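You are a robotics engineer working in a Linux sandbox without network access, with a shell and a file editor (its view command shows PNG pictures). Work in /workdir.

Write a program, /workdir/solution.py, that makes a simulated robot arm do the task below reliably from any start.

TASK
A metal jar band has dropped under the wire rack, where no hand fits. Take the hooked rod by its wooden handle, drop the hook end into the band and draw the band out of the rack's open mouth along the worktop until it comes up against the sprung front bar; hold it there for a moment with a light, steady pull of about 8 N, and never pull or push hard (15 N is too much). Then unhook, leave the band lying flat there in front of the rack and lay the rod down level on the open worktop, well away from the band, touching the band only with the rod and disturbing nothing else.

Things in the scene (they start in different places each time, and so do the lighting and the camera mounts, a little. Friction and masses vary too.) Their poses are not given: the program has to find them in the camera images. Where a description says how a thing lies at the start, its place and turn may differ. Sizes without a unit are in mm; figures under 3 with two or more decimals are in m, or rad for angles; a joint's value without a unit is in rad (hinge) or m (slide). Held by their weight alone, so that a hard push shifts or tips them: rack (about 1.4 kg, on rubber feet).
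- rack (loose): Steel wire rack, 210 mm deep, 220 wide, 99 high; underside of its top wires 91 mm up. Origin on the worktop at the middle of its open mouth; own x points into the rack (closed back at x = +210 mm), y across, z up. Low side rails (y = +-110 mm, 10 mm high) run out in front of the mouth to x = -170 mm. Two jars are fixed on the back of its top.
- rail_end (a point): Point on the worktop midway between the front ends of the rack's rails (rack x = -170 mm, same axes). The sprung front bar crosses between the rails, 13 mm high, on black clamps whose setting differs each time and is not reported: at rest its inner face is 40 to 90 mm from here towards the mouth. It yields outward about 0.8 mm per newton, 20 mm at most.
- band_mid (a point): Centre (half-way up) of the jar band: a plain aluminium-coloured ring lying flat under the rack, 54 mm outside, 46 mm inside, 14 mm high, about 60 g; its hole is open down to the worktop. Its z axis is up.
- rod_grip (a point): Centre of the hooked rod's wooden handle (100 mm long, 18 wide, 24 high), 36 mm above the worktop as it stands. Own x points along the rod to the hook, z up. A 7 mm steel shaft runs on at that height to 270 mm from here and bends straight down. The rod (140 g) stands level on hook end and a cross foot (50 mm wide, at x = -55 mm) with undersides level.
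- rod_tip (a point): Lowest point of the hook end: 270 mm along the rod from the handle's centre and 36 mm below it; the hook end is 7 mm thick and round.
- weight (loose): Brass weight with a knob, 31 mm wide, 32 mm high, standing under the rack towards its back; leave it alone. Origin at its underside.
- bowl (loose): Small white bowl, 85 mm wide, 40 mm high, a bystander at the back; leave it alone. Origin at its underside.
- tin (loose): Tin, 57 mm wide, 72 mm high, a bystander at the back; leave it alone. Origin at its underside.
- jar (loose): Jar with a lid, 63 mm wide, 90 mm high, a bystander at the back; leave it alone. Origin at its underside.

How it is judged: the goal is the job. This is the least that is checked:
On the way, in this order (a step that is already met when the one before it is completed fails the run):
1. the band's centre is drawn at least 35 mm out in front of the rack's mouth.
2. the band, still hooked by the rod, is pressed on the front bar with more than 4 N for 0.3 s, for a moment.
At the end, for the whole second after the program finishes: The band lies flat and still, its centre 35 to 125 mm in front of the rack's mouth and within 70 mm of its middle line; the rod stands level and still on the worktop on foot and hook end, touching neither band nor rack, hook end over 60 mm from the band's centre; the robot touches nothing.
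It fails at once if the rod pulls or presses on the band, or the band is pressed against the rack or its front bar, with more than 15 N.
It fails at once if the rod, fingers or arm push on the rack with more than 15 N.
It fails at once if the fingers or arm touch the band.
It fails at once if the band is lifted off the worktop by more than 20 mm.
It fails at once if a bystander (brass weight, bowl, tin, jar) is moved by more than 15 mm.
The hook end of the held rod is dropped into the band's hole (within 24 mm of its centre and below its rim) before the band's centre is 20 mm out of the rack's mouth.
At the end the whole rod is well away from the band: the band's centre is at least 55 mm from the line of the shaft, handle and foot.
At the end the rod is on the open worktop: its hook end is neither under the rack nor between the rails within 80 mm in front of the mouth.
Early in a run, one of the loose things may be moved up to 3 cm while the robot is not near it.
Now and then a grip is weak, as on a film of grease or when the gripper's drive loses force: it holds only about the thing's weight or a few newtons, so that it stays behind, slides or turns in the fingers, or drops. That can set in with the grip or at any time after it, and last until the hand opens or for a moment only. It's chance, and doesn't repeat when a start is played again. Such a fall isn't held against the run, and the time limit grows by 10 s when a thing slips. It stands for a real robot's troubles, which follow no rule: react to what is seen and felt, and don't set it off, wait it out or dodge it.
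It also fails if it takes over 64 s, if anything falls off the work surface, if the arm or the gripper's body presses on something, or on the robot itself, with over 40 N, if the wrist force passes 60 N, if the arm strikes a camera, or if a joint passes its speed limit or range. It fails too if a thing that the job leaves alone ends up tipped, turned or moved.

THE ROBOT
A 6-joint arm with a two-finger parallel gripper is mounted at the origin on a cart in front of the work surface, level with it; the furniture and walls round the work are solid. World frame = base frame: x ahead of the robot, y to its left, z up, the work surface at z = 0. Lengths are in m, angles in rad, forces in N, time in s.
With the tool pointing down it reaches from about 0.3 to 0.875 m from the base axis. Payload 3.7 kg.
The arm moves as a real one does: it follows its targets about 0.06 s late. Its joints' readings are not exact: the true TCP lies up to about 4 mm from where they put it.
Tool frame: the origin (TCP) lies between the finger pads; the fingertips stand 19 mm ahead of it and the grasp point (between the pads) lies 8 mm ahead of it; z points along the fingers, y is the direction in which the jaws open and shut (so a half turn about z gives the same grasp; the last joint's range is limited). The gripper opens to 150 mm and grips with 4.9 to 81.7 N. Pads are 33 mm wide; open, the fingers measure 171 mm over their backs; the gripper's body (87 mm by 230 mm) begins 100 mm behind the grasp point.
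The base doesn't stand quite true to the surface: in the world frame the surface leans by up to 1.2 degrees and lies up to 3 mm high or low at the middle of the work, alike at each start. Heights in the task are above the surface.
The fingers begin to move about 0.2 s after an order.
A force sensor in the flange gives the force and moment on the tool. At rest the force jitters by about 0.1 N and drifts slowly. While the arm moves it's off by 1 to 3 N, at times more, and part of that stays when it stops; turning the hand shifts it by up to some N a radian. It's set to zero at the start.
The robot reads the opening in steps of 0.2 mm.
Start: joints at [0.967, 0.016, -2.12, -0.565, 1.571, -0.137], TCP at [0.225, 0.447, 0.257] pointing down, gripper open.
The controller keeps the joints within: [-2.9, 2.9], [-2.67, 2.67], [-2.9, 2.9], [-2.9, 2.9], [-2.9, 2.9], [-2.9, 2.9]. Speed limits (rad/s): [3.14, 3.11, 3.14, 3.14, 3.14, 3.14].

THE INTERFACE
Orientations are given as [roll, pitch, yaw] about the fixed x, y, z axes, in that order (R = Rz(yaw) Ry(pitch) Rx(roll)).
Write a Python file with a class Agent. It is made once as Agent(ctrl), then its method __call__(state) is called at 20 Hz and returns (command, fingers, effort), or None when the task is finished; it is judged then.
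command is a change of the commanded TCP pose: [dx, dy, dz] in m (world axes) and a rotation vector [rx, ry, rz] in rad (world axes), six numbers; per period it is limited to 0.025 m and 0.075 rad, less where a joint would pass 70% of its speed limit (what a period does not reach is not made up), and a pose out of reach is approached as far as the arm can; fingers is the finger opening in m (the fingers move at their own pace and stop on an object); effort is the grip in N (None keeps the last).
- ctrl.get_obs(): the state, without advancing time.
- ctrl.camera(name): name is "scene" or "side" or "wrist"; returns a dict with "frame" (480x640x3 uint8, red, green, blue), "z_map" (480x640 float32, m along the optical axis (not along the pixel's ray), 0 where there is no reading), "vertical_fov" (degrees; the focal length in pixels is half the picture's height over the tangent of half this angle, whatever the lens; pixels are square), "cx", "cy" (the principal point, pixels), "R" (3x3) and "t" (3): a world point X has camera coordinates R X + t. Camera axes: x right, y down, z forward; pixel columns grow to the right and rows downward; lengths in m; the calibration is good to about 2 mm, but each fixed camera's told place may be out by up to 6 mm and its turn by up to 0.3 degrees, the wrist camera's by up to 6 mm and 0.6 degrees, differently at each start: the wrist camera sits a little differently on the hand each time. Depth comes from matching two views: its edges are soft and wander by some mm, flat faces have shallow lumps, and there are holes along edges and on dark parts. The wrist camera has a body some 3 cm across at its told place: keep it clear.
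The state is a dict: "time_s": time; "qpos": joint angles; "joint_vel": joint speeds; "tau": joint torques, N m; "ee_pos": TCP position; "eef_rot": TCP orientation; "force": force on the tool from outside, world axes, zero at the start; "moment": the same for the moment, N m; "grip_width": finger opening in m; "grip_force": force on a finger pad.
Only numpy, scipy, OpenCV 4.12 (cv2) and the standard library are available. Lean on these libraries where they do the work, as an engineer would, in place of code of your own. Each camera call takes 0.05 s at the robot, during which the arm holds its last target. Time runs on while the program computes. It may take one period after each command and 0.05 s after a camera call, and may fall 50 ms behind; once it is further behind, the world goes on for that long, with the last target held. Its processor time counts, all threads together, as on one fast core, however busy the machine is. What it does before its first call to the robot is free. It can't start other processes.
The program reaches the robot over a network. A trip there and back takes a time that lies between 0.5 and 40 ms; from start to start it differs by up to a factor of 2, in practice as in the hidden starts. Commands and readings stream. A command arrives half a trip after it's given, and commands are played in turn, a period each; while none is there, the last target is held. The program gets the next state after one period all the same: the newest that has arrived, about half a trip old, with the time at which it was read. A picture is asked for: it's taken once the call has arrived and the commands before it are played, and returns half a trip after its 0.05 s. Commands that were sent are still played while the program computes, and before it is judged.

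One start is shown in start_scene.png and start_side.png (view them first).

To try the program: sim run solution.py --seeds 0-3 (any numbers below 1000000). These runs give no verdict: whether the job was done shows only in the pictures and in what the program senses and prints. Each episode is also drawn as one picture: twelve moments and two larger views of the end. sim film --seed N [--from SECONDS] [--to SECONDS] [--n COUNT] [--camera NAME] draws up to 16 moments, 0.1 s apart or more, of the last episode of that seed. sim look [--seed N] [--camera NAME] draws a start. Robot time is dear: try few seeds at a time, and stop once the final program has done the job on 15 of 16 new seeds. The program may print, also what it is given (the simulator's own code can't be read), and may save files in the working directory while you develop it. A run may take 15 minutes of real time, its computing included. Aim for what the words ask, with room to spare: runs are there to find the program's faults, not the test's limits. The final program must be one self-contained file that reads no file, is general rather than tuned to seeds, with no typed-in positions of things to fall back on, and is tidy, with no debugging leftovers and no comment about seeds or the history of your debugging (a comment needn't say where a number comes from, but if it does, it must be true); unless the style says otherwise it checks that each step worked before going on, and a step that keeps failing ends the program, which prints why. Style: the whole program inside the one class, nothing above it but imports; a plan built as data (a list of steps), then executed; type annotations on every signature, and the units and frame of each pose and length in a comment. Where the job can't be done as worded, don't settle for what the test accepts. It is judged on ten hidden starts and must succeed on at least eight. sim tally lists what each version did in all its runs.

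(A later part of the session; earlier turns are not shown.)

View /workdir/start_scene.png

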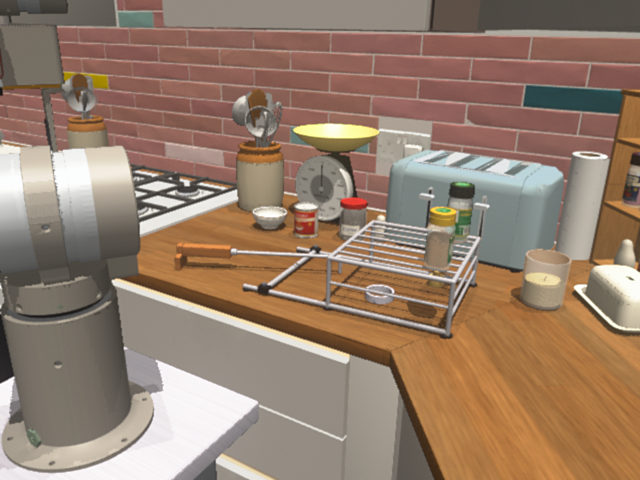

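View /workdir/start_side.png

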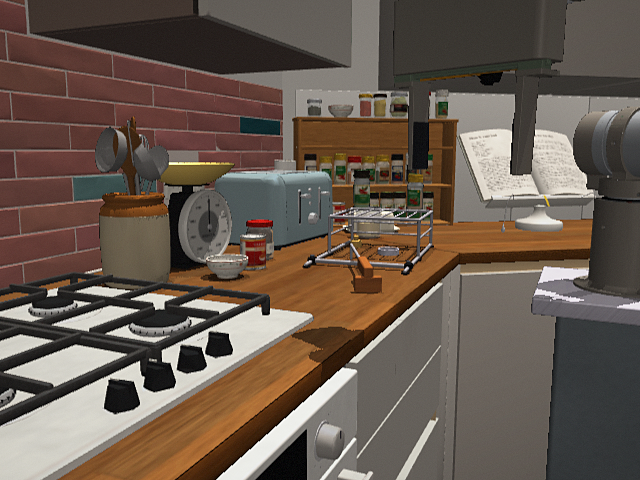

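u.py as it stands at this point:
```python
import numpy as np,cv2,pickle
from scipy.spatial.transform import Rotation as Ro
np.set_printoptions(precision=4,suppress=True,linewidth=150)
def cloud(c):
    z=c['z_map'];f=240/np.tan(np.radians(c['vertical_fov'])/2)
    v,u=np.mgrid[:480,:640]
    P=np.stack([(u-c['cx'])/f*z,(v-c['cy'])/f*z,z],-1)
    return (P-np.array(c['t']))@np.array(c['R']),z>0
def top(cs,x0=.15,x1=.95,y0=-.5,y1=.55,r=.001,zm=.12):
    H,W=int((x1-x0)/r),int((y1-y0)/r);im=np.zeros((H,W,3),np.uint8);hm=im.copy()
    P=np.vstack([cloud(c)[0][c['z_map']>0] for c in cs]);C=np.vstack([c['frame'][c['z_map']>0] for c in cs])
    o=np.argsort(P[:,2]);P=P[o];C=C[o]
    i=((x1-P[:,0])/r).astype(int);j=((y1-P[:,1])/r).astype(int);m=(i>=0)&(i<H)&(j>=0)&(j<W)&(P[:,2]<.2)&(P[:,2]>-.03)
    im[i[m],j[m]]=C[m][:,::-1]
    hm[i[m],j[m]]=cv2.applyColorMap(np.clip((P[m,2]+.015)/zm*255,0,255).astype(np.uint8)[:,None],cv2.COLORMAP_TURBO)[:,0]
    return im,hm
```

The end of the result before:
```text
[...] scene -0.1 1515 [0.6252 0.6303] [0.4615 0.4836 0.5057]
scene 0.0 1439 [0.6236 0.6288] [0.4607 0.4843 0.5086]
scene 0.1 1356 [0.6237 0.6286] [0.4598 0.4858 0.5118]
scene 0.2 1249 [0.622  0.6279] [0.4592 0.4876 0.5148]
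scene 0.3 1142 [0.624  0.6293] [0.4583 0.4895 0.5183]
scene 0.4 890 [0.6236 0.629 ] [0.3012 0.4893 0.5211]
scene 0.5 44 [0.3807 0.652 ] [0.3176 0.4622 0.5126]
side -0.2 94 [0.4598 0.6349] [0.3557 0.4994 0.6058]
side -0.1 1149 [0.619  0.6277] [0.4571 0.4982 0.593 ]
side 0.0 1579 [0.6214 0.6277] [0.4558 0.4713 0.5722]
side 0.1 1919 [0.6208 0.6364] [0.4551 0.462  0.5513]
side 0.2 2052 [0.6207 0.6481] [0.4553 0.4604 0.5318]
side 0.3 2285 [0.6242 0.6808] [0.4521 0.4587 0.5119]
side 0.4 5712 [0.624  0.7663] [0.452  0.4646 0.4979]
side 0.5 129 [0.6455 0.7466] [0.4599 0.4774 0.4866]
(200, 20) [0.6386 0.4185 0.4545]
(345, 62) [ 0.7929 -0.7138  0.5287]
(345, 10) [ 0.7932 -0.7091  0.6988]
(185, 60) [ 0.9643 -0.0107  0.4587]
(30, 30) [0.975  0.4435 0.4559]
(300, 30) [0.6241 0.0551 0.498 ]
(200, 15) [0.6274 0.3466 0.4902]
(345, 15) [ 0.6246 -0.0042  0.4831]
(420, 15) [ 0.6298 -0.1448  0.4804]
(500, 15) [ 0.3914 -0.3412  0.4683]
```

```bash
cd /workdir; cat > probe1.py <<'E'
import numpy as np, pickle, time
from scipy.spatial.transform import Rotation as Ro
def ori(yaw,tilt): return Ro.from_euler('z',yaw)*Ro.from_euler('y',-tilt)*Ro.from_euler('x',np.pi)
class Agent:
    def __init__(s,c): s.c=c; s.g=None; s.log=[]
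    def __call__(s,st):
        s.st=st; s.log.append(st)
        if s.g is None:
            s.p=st['ee_pos'].copy(); s.r=Ro.from_euler('xyz',st['eef_rot']); s.g=s.run()
        return next(s.g,None)
    def move(s,p,r,T):
        p=np.array(p);dp=p-s.p;dr=(r*s.r.inv()).as_rotvec();n=int(T*20);t=np.linspace(0,1,n+1);u=np.diff(t*t*(3-2*t))
        for k in u: yield np.r_[dp*k,dr*k],.15,None
        s.p=p;s.r=r
        for k in range(6): yield np.zeros(6),.15,None
        print(s.st['ee_pos']-p,s.st['qpos'].round(2),s.st['force'].round(2),s.st['moment'].round(3))
    def run(s):
        d={n:s.c.camera(n) for n in('scene','side','wrist')}
        yield from s.move([.45,.1,.22],ori(0,.26),1.8)
        d['survey']=s.c.camera('wrist')
        yield from s.move([.49,.10,.12],ori(-1.57,.7),2)
        d['rack']=s.c.camera('wrist');d['scene2']=s.c.camera('scene');d['side2']=s.c.camera('side')
        yield from s.move([.47,.31,.11],ori(-1.0,.7),1.3)
        d['rod']=s.c.camera('wrist');d['log']=s.log
        pickle.dump(d,open('/workdir/d/p1_%d.pkl'%(abs(d['scene']['t'][0])*1e6),'wb'))
E
sim run probe1.py --seeds 0-5; ls d pics
```

```text
seed 0: ran (7.72 s)
  peaks (forces smoothed over 0.04 s; joint_speed as a share of its limit): {'wrist_N': 0.95, 'joint_speed': 0.47}
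  printed:
    [6.15128990e-05 4.03179951e-04 6.92038033e-04] [ 0.08  0.02 -2.55 -1.26  1.55  0.08] [ 6.66 -5.86  1.72] [-0.193  0.072 -0.135]
    [0.00050973 0.00086428 0.00069961] [ 0.38  0.42 -2.13 -0.69  0.93  2.05] [  0.46 -16.09   6.04] [ 0.157 -0.066 -0.146]
    [0.00010674 0.00035364 0.00039337] [ 0.75  0.56 -2.09 -0.92  0.88  1.81] [  4.27 -13.82   5.53] [ 0.176  0.177 -0.217]
seed 1: ran (7.72 s)
  peaks (forces smoothed over 0.04 s; joint_speed as a share of its limit): {'wrist_N': 0.95, 'joint_speed': 0.47}
  printed:
    [7.80136999e-05 3.95168336e-04 7.08820323e-04] [ 0.08  0.02 -2.55 -1.26  1.55  0.08] [-7.65 -0.02 -0.82] [-0.016  0.327 -0.044]
    [0.00052903 0.00087097 0.00071929] [ 0.38  0.42 -2.13 -0.69  0.93  2.05] [-9.36 10.18 -2.77] [ 0.684 -0.068 -0.197]
    [0.00010815 0.00036693 0.00041311] [ 0.75  0.56 -2.09 -0.92  0.88  1.81] [-11.58   6.4   -3.01] [ 0.594  0.32  -0.173]
seed 2: ran (7.72 s)
  peaks (forces smoothed over 0.04 s; joint_speed as a share of its limit): {'wrist_N': 0.95, 'joint_speed': 0.47}
  printed:
    [7.92581493e-05 4.06660418e-04 7.03951109e-04] [ 0.08  0.02 -2.55 -1.26  1.55  0.08] [-2.68 -1.43  0.02] [ 0.001  0.248 -0.027]
    [0.00052673 0.00087192 0.00071883] [ 0.38  0.42 -2.13 -0.69  0.93  2.05] [-3.69  1.5   0.71] [ 0.686 -0.005 -0.002]
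    [0.00011625 0.00036254 0.00040654] [ 0.75  0.56 -2.09 -0.92  0.88  1.81] [-3.81 -0.17 -0.27] [ 0.598  0.363 -0.013]
seed 3: ran (7.72 s)
  peaks (forces smoothed over 0.04 s; joint_speed as a share of its limit): {'wrist_N': 0.95, 'joint_speed': 0.47}
  printed:
    [8.71895878e-05 3.97850547e-04 7.04304868e-04] [ 0.08  0.02 -2.55 -1.26  1.55  0.08] [ 0.23 -1.76 -0.63] [-0.03   0.283 -0.017]
    [0.00050842 0.00086144 0.00071023] [ 0.38  0.42 -2.13 -0.69  0.93  2.05] [-2.11 -2.91  1.39] [ 0.681  0.019 -0.037]
    [0.00012311 0.0003624  0.00041925] [ 0.75  0.56 -2.09 -0.92  0.88  1.81] [-1.   -3.03  0.75] [ 0.561  0.377 -0.044]
seed 4: ran (7.72 s)
  peaks (forces smoothed over 0.04 s; joint_speed as a share of its limit): {'wrist_N': 0.95, 'joint_speed': 0.47}
  printed:
    [8.48463945e-05 4.03703397e-04 7.07861340e-04] [ 0.08  0.02 -2.55 -1.26  1.55  0.08] [-0.61  5.41 -1.08] [ 0.168  0.316 -0.014]
    [0.00052661 0.00086062 0.00071764] [ 0.38  0.42 -2.13 -0.69  0.93  2.05] [ 6.33  7.25 -2.77] [ 0.963 -0.187  0.012]
    [0.00011763 0.00036771 0.00041534] [ 0.75  0.56 -2.09 -0.92  0.88  1.81] [ 3.24  6.96 -3.17] [0.834 0.284 0.032]
seed 5: ran (7.72 s)
  peaks (forces smoothed over 0.04 s; joint_speed as a share of its limit): {'wrist_N': 0.95, 'joint_speed': 0.47}
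  printed:
    [8.30624429e-05 3.88822317e-04 7.00967764e-04] [ 0.08  0.02 -2.55 -1.26  1.55  0.08] [ 1.44 -0.81  0.07] [-0.063  0.188 -0.045]
    [0.00051356 0.00084771 0.00068961] [ 0.38  0.42 -2.13 -0.69  0.93  2.05] [ 4.25 -0.62  0.76] [ 0.644 -0.266  0.052]
    [0.00011668 0.00035877 0.00039543] [ 0.75  0.56 -2.09 -0.92  0.88  1.81] [ 1.89 -0.21 -0.3 ] [ 0.563  0.274 -0.013]
seed 0 drawn, picture: /workdir/pics/film_7_0.png
seed 1 drawn, picture: /workdir/pics/film_7_1.png
seed 2 drawn, picture: /workdir/pics/film_7_2.png
seed 3 drawn, picture: /workdir/pics/film_7_3.png
seed 4 drawn, picture: /workdir/pics/film_7_4.png
seed 5 drawn, picture: /workdir/pics/film_7_5.png
6 run
d:
p0.pkl
p1_276704.pkl
p1_284928.pkl
p1_286467.pkl
p1_286528.pkl
p1_287850.pkl
p1_294064.pkl

pics:
film_7_0.png
film_7_1.png
film_7_2.png
film_7_3.png
film_7_4.png
film_7_5.png
look_1.png
look_2.png
look_3.png
look_4.png
```

```bash
cd /workdir; i=0; for f in $(ls -tr d/p1_*); do mv $f d/s$i.pkl; i=$((i+1)); done; python3 -c "
from u import *
D=[pickle.load(open(f'd/s{i}.pkl','rb')) for i in range(6)]
cv2.imwrite('m.png',np.vstack([np.hstack([d[n]['frame'][...,::-1] for n in('survey','rack','rod')]) for d in D[:3]]))
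cv2.imwrite('m2.png',np.vstack([np.hstack([d[n]['frame'][...,::-1] for n in('survey','rack','rod')]) for d in D[3:]]))
cv2.imwrite('m3.png',np.vstack([np.hstack(top([d[n] for n in ns],.33,.83,-.4,.5)) for d,ns in [(D[0],['survey']),(D[0],['rack']),(D[0],['rod'])]]))
"
```

View /workdir/m.png

View /workdir/m2.png

View /workdir/m3.png

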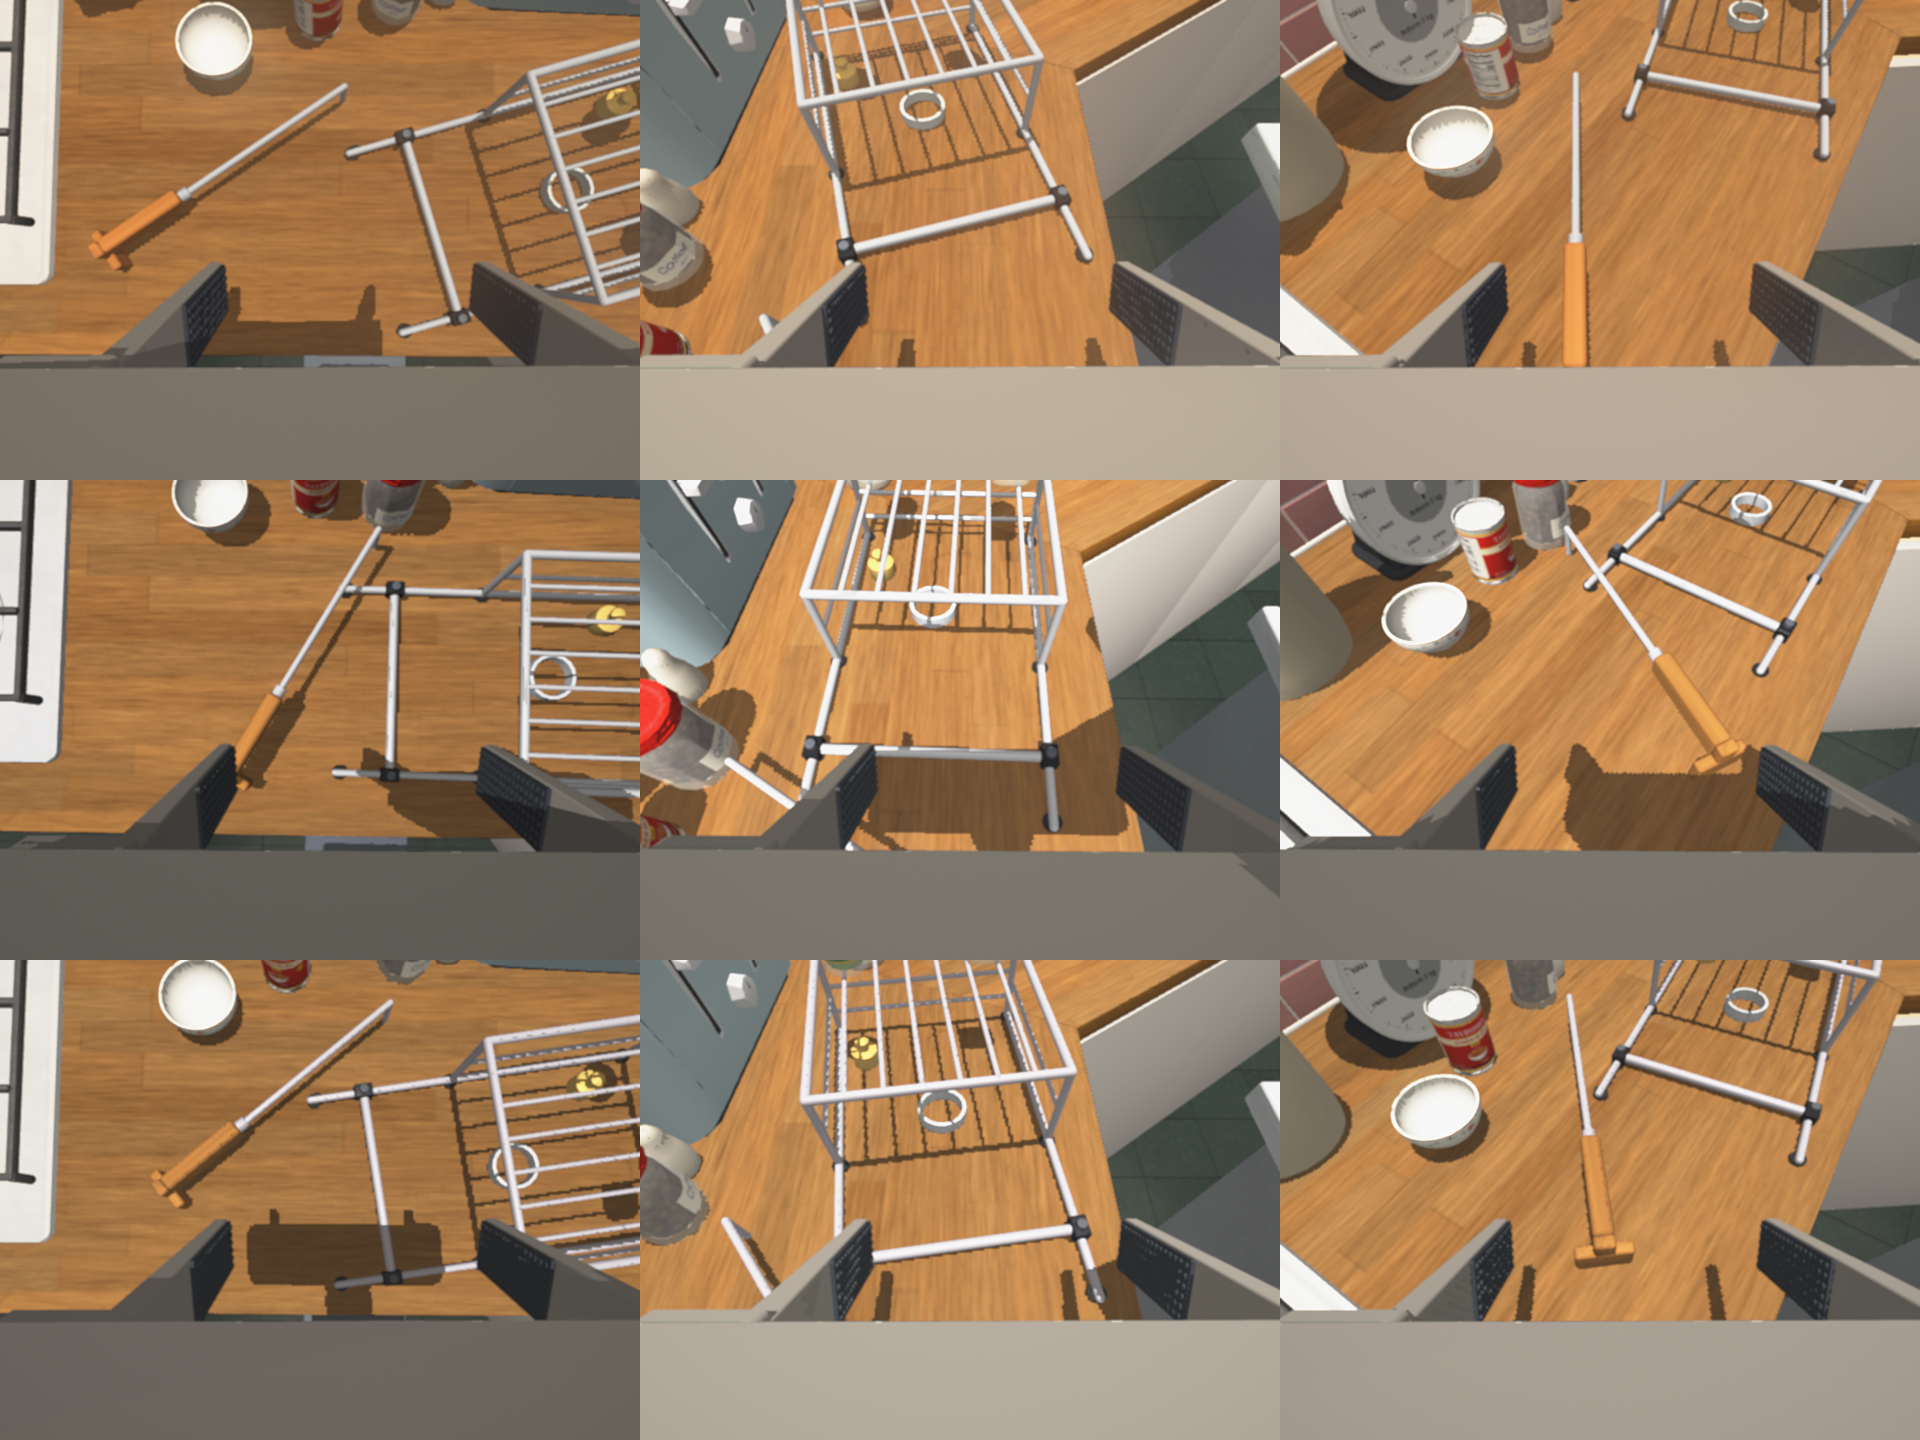

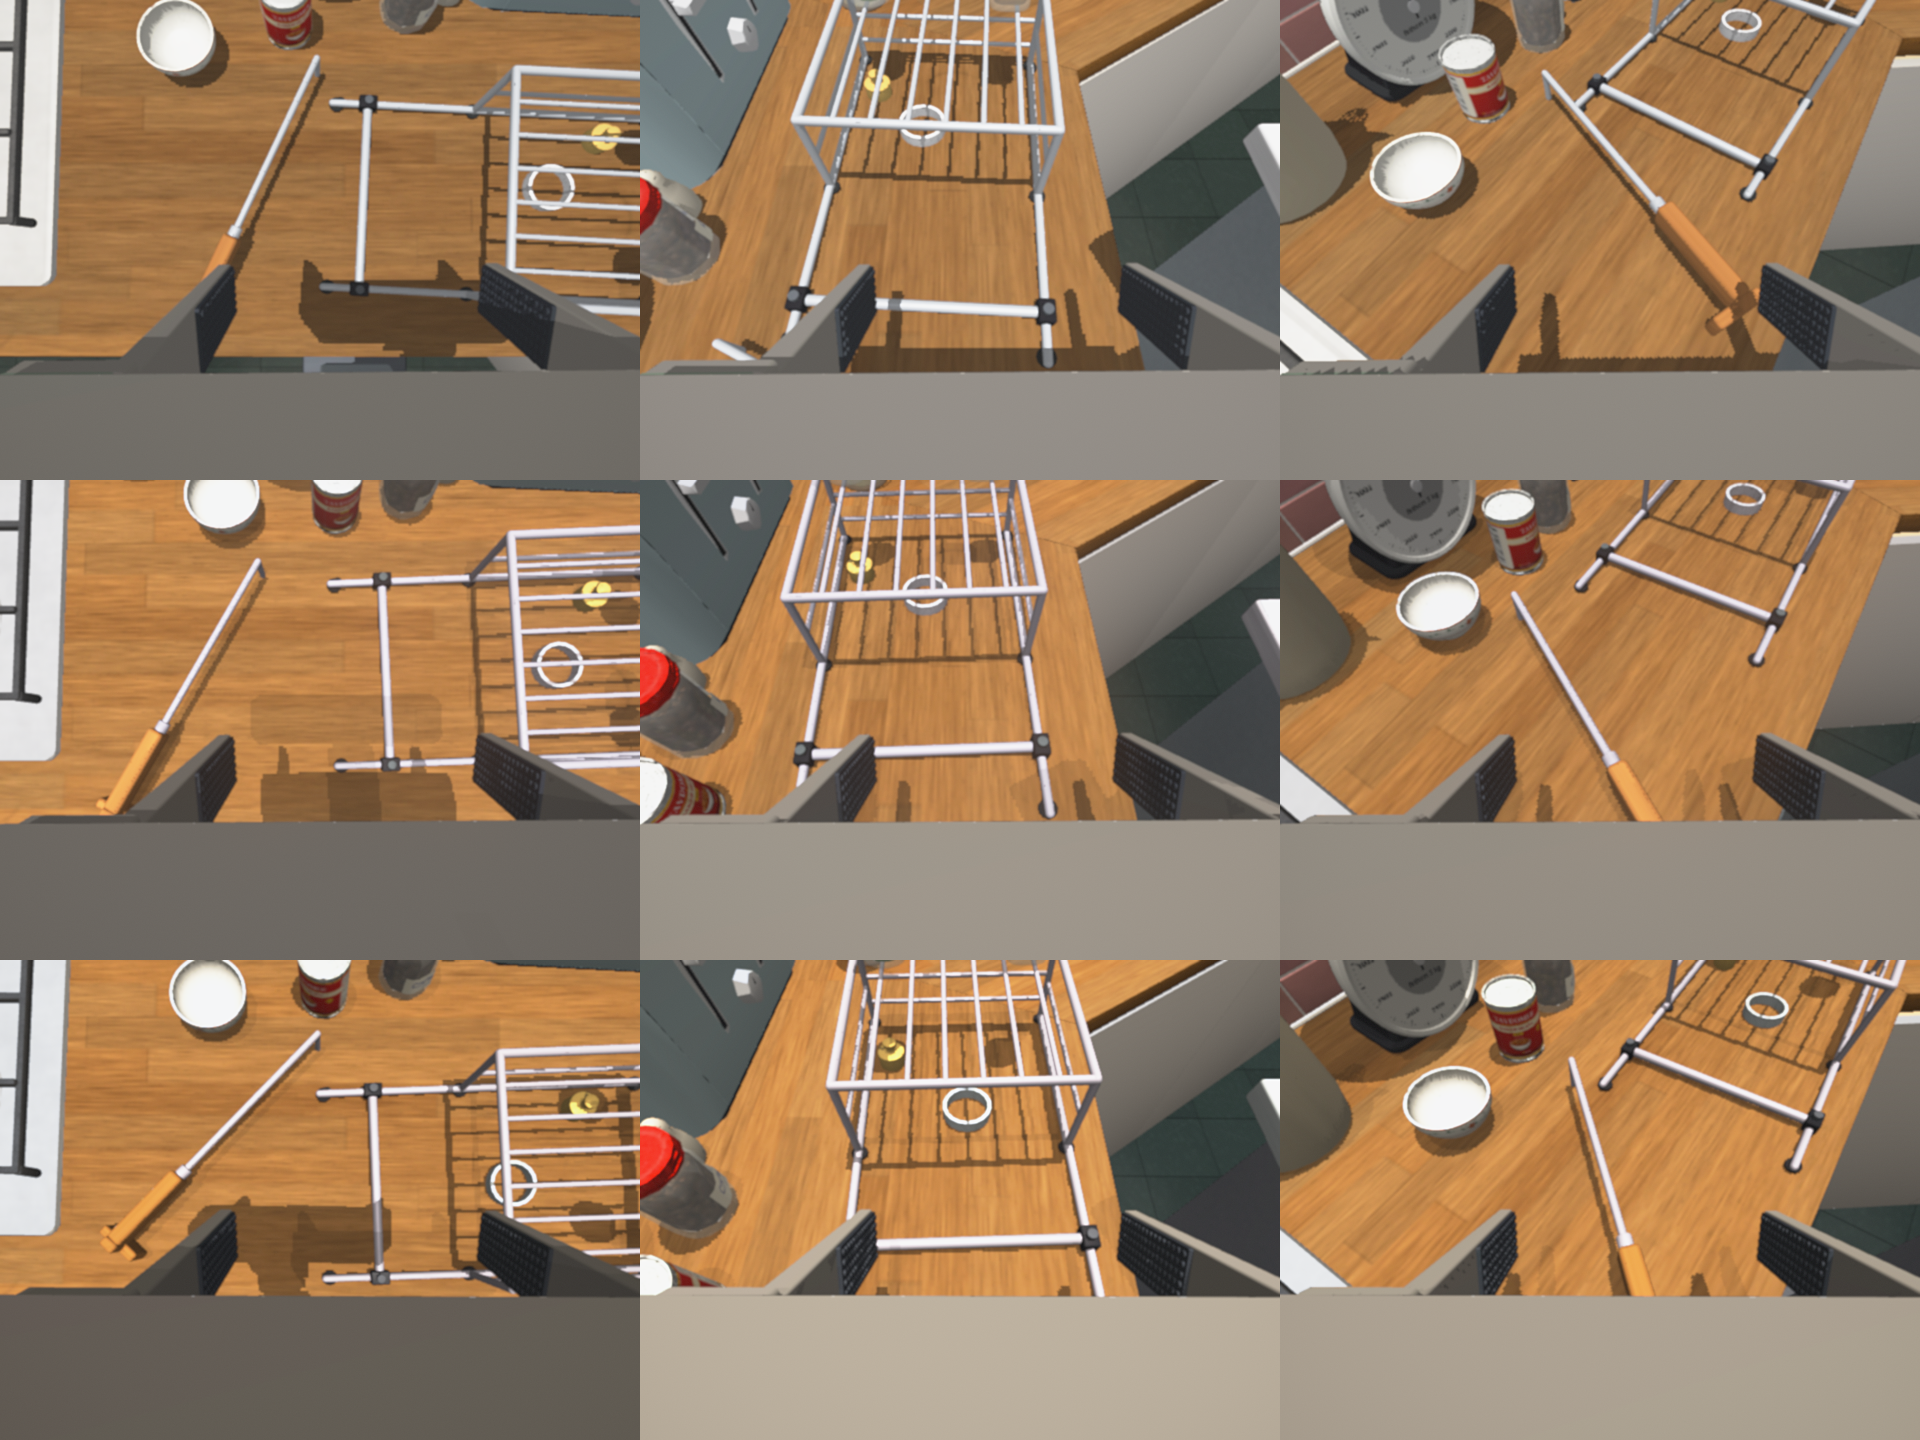

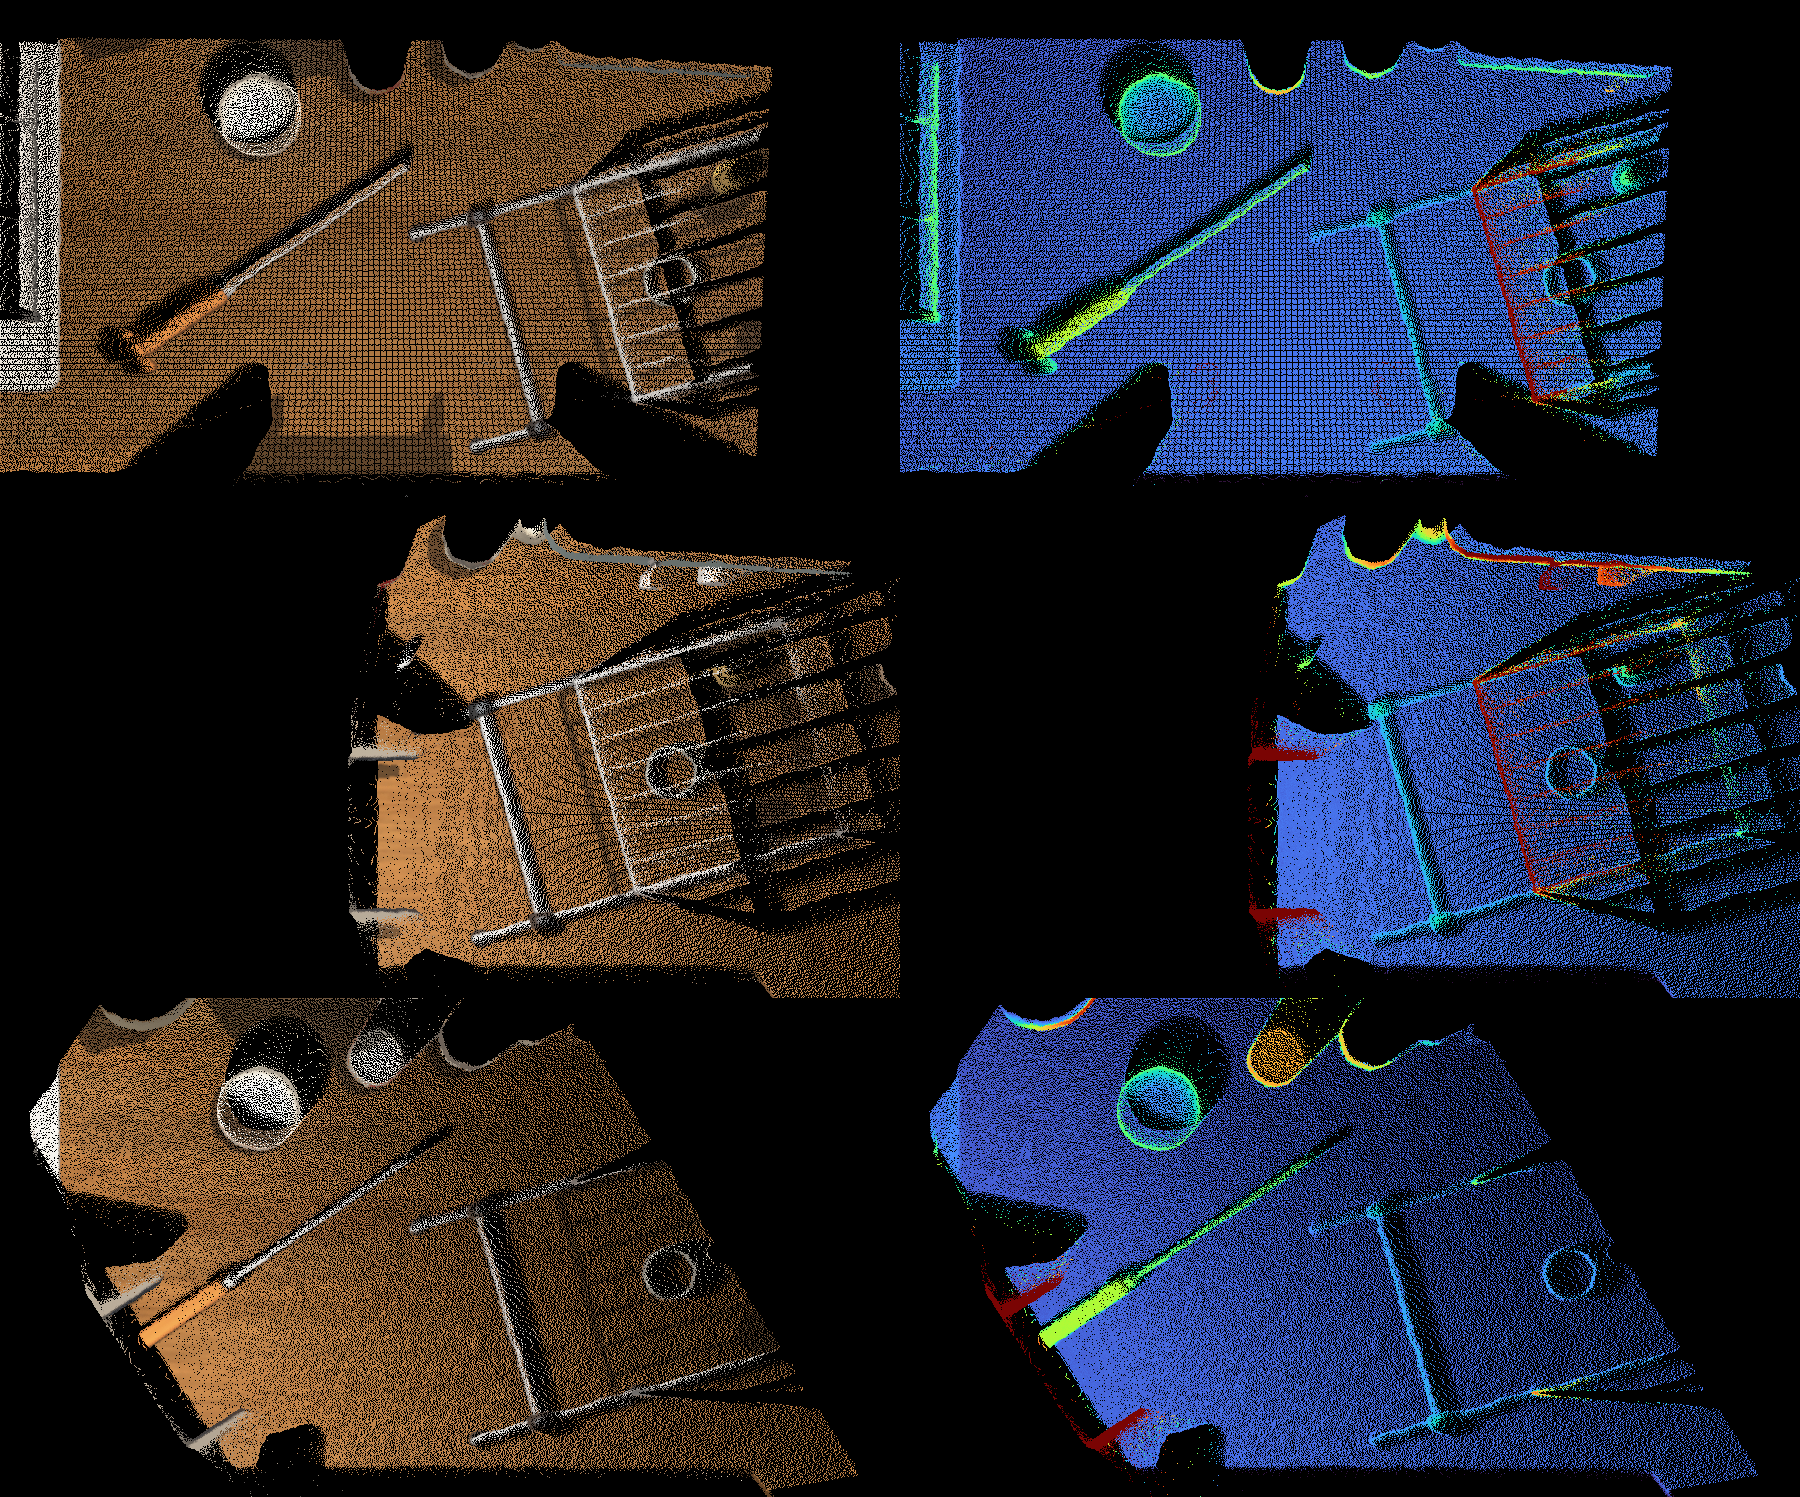

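```bash
cd /workdir; cat > kin.py <<'E'
from u import *
from scipy.optimize import least_squares
import itertools
D=[pickle.load(open(f'd/s{i}.pkl','rb')) for i in range(6)]
L=D[1]['log'];Q=np.array([s['qpos'] for s in L]);P=np.array([s['ee_pos'] for s in L]);R=Ro.from_euler('xyz',[s['eef_rot'] for s in L])
def rot(a,q): return Ro.from_rotvec(np.outer(q,a))
ax=[np.eye(3)[i]*s for i in range(3) for s in(1,-1)]
best=[]
for a2,a3,a4 in itertools.product(ax[2:4],repeat=3):
  for a5,a6 in itertools.product(ax,repeat=2):
    A=[ax[4],a2,a3,a4,a5,a6];r=rot(A[0],Q[:,0])
    for i in range(1,6): r=r*rot(A[i],Q[:,i])
    e=r.inv()*R;best.append(((e*e[0].inv()).magnitude().max(),A,e.mean()))
best.sort(key=lambda x:x[0]);print(best[0][:2],best[1][0],best[0][2].as_matrix())
A=best[0][1];rs=[rot(A[0],Q[:,0])]
for i in range(1,6): rs.append(rs[-1]*rot(A[i],Q[:,i]))
M=np.concatenate([r.as_matrix() for r in rs],2).reshape(-1,18)
x=np.linalg.lstsq(M,P.ravel(),rcond=1e-5)[0];print(x.reshape(6,3),abs(M@x-P.ravel()).max())
pickle.dump((A,x.reshape(6,3),best[0][2]),open('d/kin.pkl','wb'))
for d in D:
  st=d['log'][0];c=d['wrist'];Rc=np.array(c['R']);Rt=Ro.from_euler('xyz',st['eef_rot']).as_matrix();print(Rt.T@(-Rc.T@c['t']-st['ee_pos']),(Rt.T@Rc.T)[:,2],c['vertical_fov'])
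  for n in('scene','side','survey','rack','rod'):
    p,m=cloud(d[n]);p=p[m];p=p[(abs(p[:,2])<.02)&(p[:,0]>.38)&(p[:,0]<.75)&(p[:,1]<.42)&(p[:,1]>-.3)]
    X=np.c_[p[:,0]-.52,p[:,1]-.1,np.ones(len(p))];k=np.ones(len(p),bool)
    for t in(.008,.004,.002,.002):
      w=np.linalg.lstsq(X[k],p[k,2],rcond=None)[0];k=abs(X@w-p[:,2])<t
    print('  ',n,w*1000,(X@w-p[:,2])[k].std()*1000)
E
python3 kin.py
```

View /workdir/pics/film_7_1.png

```text
(np.float64(1.034058172988248e-15), [array([0., 0., 1.]), array([0., 1., 0.]), array([-0., -1., -0.]), array([0., 1., 0.]), array([0., 0., 1.]), array([-0., -1., -0.])]) 0.6033584884640948 [[ 0. -1. -0.]
 [ 0.  0. -1.]
 [ 1.  0.  0.]]
[[ 0.      0.0171  0.2746]
 [-0.      0.0171  0.4156]
 [ 0.      0.0171  0.3268]
 [-0.      0.0171  0.1063]
 [ 0.     -0.1289  0.1063]
 [-0.     -0.1289 -0.    ]] 1.1657341758564144e-15
[ 0.0728 -0.0226 -0.1884] [-0.223  -0.0016  0.9748] 69.00852719786624
   scene [-6.4358 -7.3951 -1.0324] 1.097533972252915
   side [ -8.9719 -14.1006   0.088 ] 1.0764487068294137
   survey [-7.0631 -5.9845  1.8523] 0.7964747856494022
   rack [-2.35   -6.2836  0.9216] 0.733719035404705
   rod [-5.5593 -4.1716 -0.39  ] 0.712971150469819
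[ 0.0728 -0.0225 -0.1884] [-0.223  -0.0016  0.9748] 69.00852719786624
   scene [  1.653  -10.2928   1.0665] 1.1078892412710053
   side [-2.941  -6.8935 -6.7614] 1.0912089336501811
   survey [ -4.3969 -10.5393   1.3507] 0.7973762221420895
   rack [-2.8062 -8.9586 -0.5622] 0.7401467419934353
   rod [-4.3425 -6.6646 -1.3275] 0.7188605324444989
[ 0.0728 -0.0226 -0.1884] [-0.223  -0.0016  0.9748] 69.00852719786624
   scene [ -5.9201 -14.3681  -2.6613] 1.072935844104897
   side [ -7.8349 -14.9592   5.1759] 1.130830752205672
   survey [-7.3268 -2.9955  3.7614] 0.79918708408062
   rack [ 0.8627 -6.2601  3.6862] 0.7376381573484739
   rod [-2.5952 -2.261   1.9925] 0.7132735372765109
[ 0.0728 -0.0226 -0.1883] [-0.223  -0.0016  0.9748] 69.00852719786624
   scene [-6.1241 -7.9589  4.4692] 1.0630407535782542
   side [-18.5773 -14.2793  -9.6714] 1.1246683095664898
   survey [-6.4439 -0.1994  2.068 ] 0.7975016375645916
   rack [ 1.8832 -6.9939  0.8557] 0.7369592652858383
   rod [-1.2121 -2.2544 -0.7872] 0.7153342183580527
[ 0.0728 -0.0226 -0.1884] [-0.223  -0.0016  0.9748] 69.00852719786624
   scene [ -8.5684 -10.1187   1.0032] 1.0923202907322256
   side [-8.7898 -8.5382 -6.5235] 1.0836868892433151
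   survey [-7.4339 -7.119  -0.312 ] 0.8023122556400809
   rack [-4.3546 -5.7967  0.6716] 0.7277579652219733
   rod [-7.3447 -5.0265 -0.5333] 0.7082187289383721
[ 0.0728 -0.0226 -0.1883] [-0.223  -0.0016  0.9748] 69.00852719786624
   scene [-11.8369 -13.2872   0.3378] 1.089627507844249
   side [ -8.9638 -10.5749  -2.1051] 1.1221414282867077
   survey [-4.3122 -6.6968  1.3725] 0.7983091036995628
   rack [ 0.3279 -9.0086  3.3091] 0.7301049462127494
   rod [-1.5976 -4.9634  2.2726] 0.7114402672396816
```

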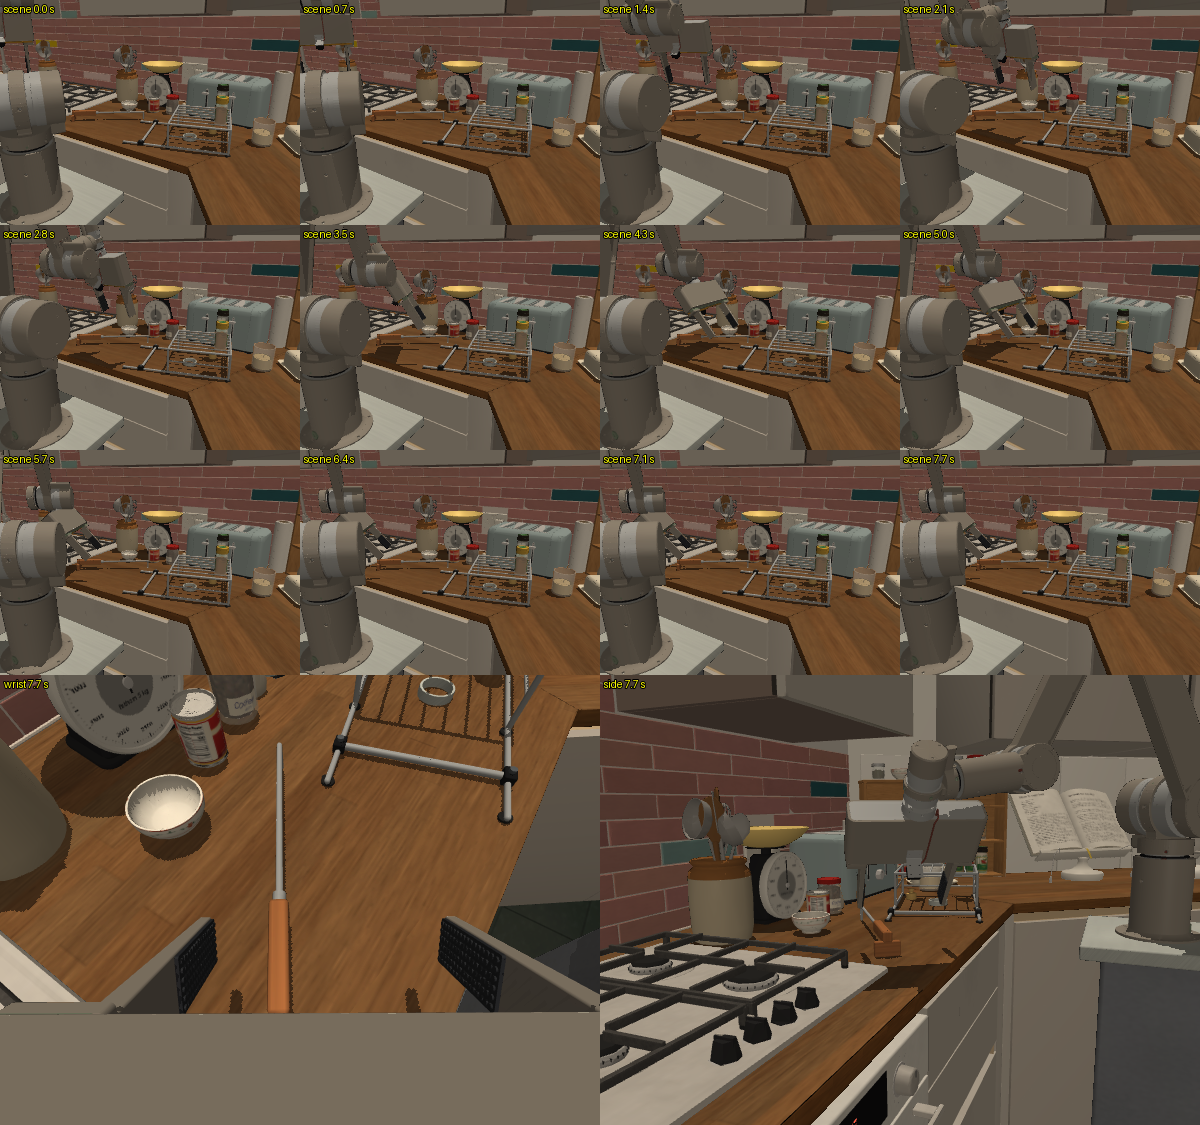

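```bash
cd /workdir; cat > t1.py <<'E'
from u import *
D=[pickle.load(open(f'd/s{i}.pkl','rb')) for i in range(6)]
c=D[0]['rod'];P,m=cloud(c);S=cv2.cvtColor(c['frame'],cv2.COLOR_RGB2HSV)
for v in range(70,300,12):
    print(v,(P[v,286:306,2]*1000*m[v,286:306]).round().astype(int));print('   s',S[v,286:306,1])
cv2.imwrite('m.png',np.vstack([np.hstack([cv2.cvtColor(d[n]['frame'],cv2.COLOR_RGB2HSV)[:370,:,1] for n in('survey','rack','rod')]) for d in D[:3]]))
for d in D: print(np.percentile(cv2.cvtColor(d['survey']['frame'],cv2.COLOR_RGB2HSV)[100:250,70:300].reshape(-1,3),[10,50,90],axis=0).T.ravel())
E
python3 t1.py
```

View /workdir/m.png

```text
70 [-3 -2 -2 -2 -2 -2 -2 -1  0  2  3  4  2  0  0 -2 -2 -1 -1  0]
   s [150 147 149 149 149 148 149 148 142 134 135 144 150 150 150 149 149 149 151 151]
82 [ 0 -1 -2  0 -1  8 22 32 36 38 37 34 28 17  6  0 -1 -1 -2 -1]
   s [150 150 150 150 150 133  76  30   8   7   7  13  24  76 137 151 151 150 150 148]
94 [-1 -1 -2 -2 -1  0  4  0 30 36 38 39 36 29 17  6 -1  0 -2 -1]
   s [149 148 149 150 151 132  78  33   8   7   7  15  18  51 116 147 152 151 150 148]
106 [-1 -1 -1 -1  4 14 27 35 38 39 37 37 33 25 16  5  1 -2 -1 -1]
   s [149 151 150 153 152 123  63  22   6   7   8  16  24  61 128 149 151 152 152 152]
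118 [-1 -2 -1 -1  0  7 19 30 36 38 38 37 33 25 12  4  1 -2 -1  0]
   s [149 150 151 153 152 125  63  21   6   8   8  15  21  48 114 144 150 150 151 151]
130 [ 0 -2 -2 -2 -2 -1  7 19 31 36 38 38 36 32 22 10  2 -1 -1 -1]
   s [151 150 150 151 153 121  61  20   6   8   7  14  20  53 121 149 150 151 152 152]
142 [-1 -1  0 -1  0  6 17 31 36 38 38 37 34 25  0  4  0 -1 -1 -1]
   s [151 149 149 152 150 113  50  18   6   8   7  15  21  45 109 149 152 155 154 153]
154 [-2 -2 -3 -1  1 11 27 36 38 38 37 34 28 20 10  3  0 -1 -2  0]
   s [153 153 156 155 153 107  45  18   6   8   7  13  21  45 116 153 155 154 154 154]
166 [-1 -2 -2  0 -1  6 20 34 38 37 36 30 20  9  1  0 -1  0 -2 -2]
   s [156 154 155 155 151 105  44  16   6   8   8  14  22  40 104 145 155 155 155 153]
178 [-2 -2 -2 -1 -1  4 11 24 32 38 39 38 35 30  0  8  1  0 -1 -1]
   s [155 156 156 159 149  96  38  14   6   7   7  10  16  28  76 142 154 156 156 155]
190 [-1  0 -2  0  1  6 20 32 38 38 37 34 21  8  1 -2 -1 -1 -1 -1]
   s [157 158 158 158 146  92  36  13   6   7   7   9  17  27  80 143 149 148 148 148]
202 [-2 -3 -1 -1 -2  2  0 25 36 38 39 38 35 29  0  5  0 -1 -2 -1]
   s [155 152 154 155 130  75  29   8   6   7   7   9  16  28  79 141 150 150 152 150]
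214 [-1 -3 -1  3 11  0 34 36 38 38 38 36 31  0  8  1 -1  0 -2 -1]
   s [153 151 152 155 133  75  29   8   6   7   8  10  15  27  81 143 152 150 152 150]
226 [ 0 -1 -1 -1  1 10 25 33 37 38 37 35 27 12  2 -1 -1 -1 -1  0]
   s [151 151 153 157 133  75  29   7   6   7   7   7  13  26  81 145 155 153 151 152]
238 [ 2  9 20 31 38 39 41 42 41 40 42 41 41 39 38 37 31 23 10  2]
   s [149 109  47  14  12   8   7   7   7   6   8   8   7  13  13  14  33  93 144 156]
250 [46 47 48 47 47 47 48 47 47 47 46 48 48 47 47 46 46 47 45 41]
   s [172 169 169 169 167 167 167 167 168 169 168 168 165 165 165 169 166 171 169 161]
262 [46 46 46 47 45 46 48 46 46 47 48 47 48 47 47 47 46 45 41 33]
   s [169 168 170 169 170 167 169 170 169 169 166 165 166 166 168 169 170 170 170 163]
274 [46 48 47 46 47 47 48 47 48 46 48 47 47 48 47 47 46 45 45 39]
   s [170 169 167 170 167 167 171 167 168 166 168 165 168 166 166 168 167 169 170 165]
286 [47 46 47 46 47 47 47 47 48 46 48 47 46 48 46 47 47 46 44 39]
   s [169 170 167 170 168 168 167 168 168 168 166 166 164 163 165 167 167 170 171 169]
298 [45 45 47 46 47 46 46 45 47  0 45 46 46 47 47 45 46 45 44 38]
   s [171 168 166 168 168 170 167 171 166 167 166 165 163 164 165 167 169 171 173 168]
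[ 14.  14.  15. 148. 156. 162. 149. 162. 177.]
[ 14.  15.  15. 150. 155. 160. 155. 167. 180.]
[ 15.  15.  15. 146. 151. 157. 148. 162. 176.]
[ 14.  15.  15. 140. 145. 151. 145. 156. 168.]
[ 14.  15.  15. 150. 155. 161. 172. 187. 203.]
[ 14.  15.  15. 155. 160. 166. 171. 188. 205.]
```

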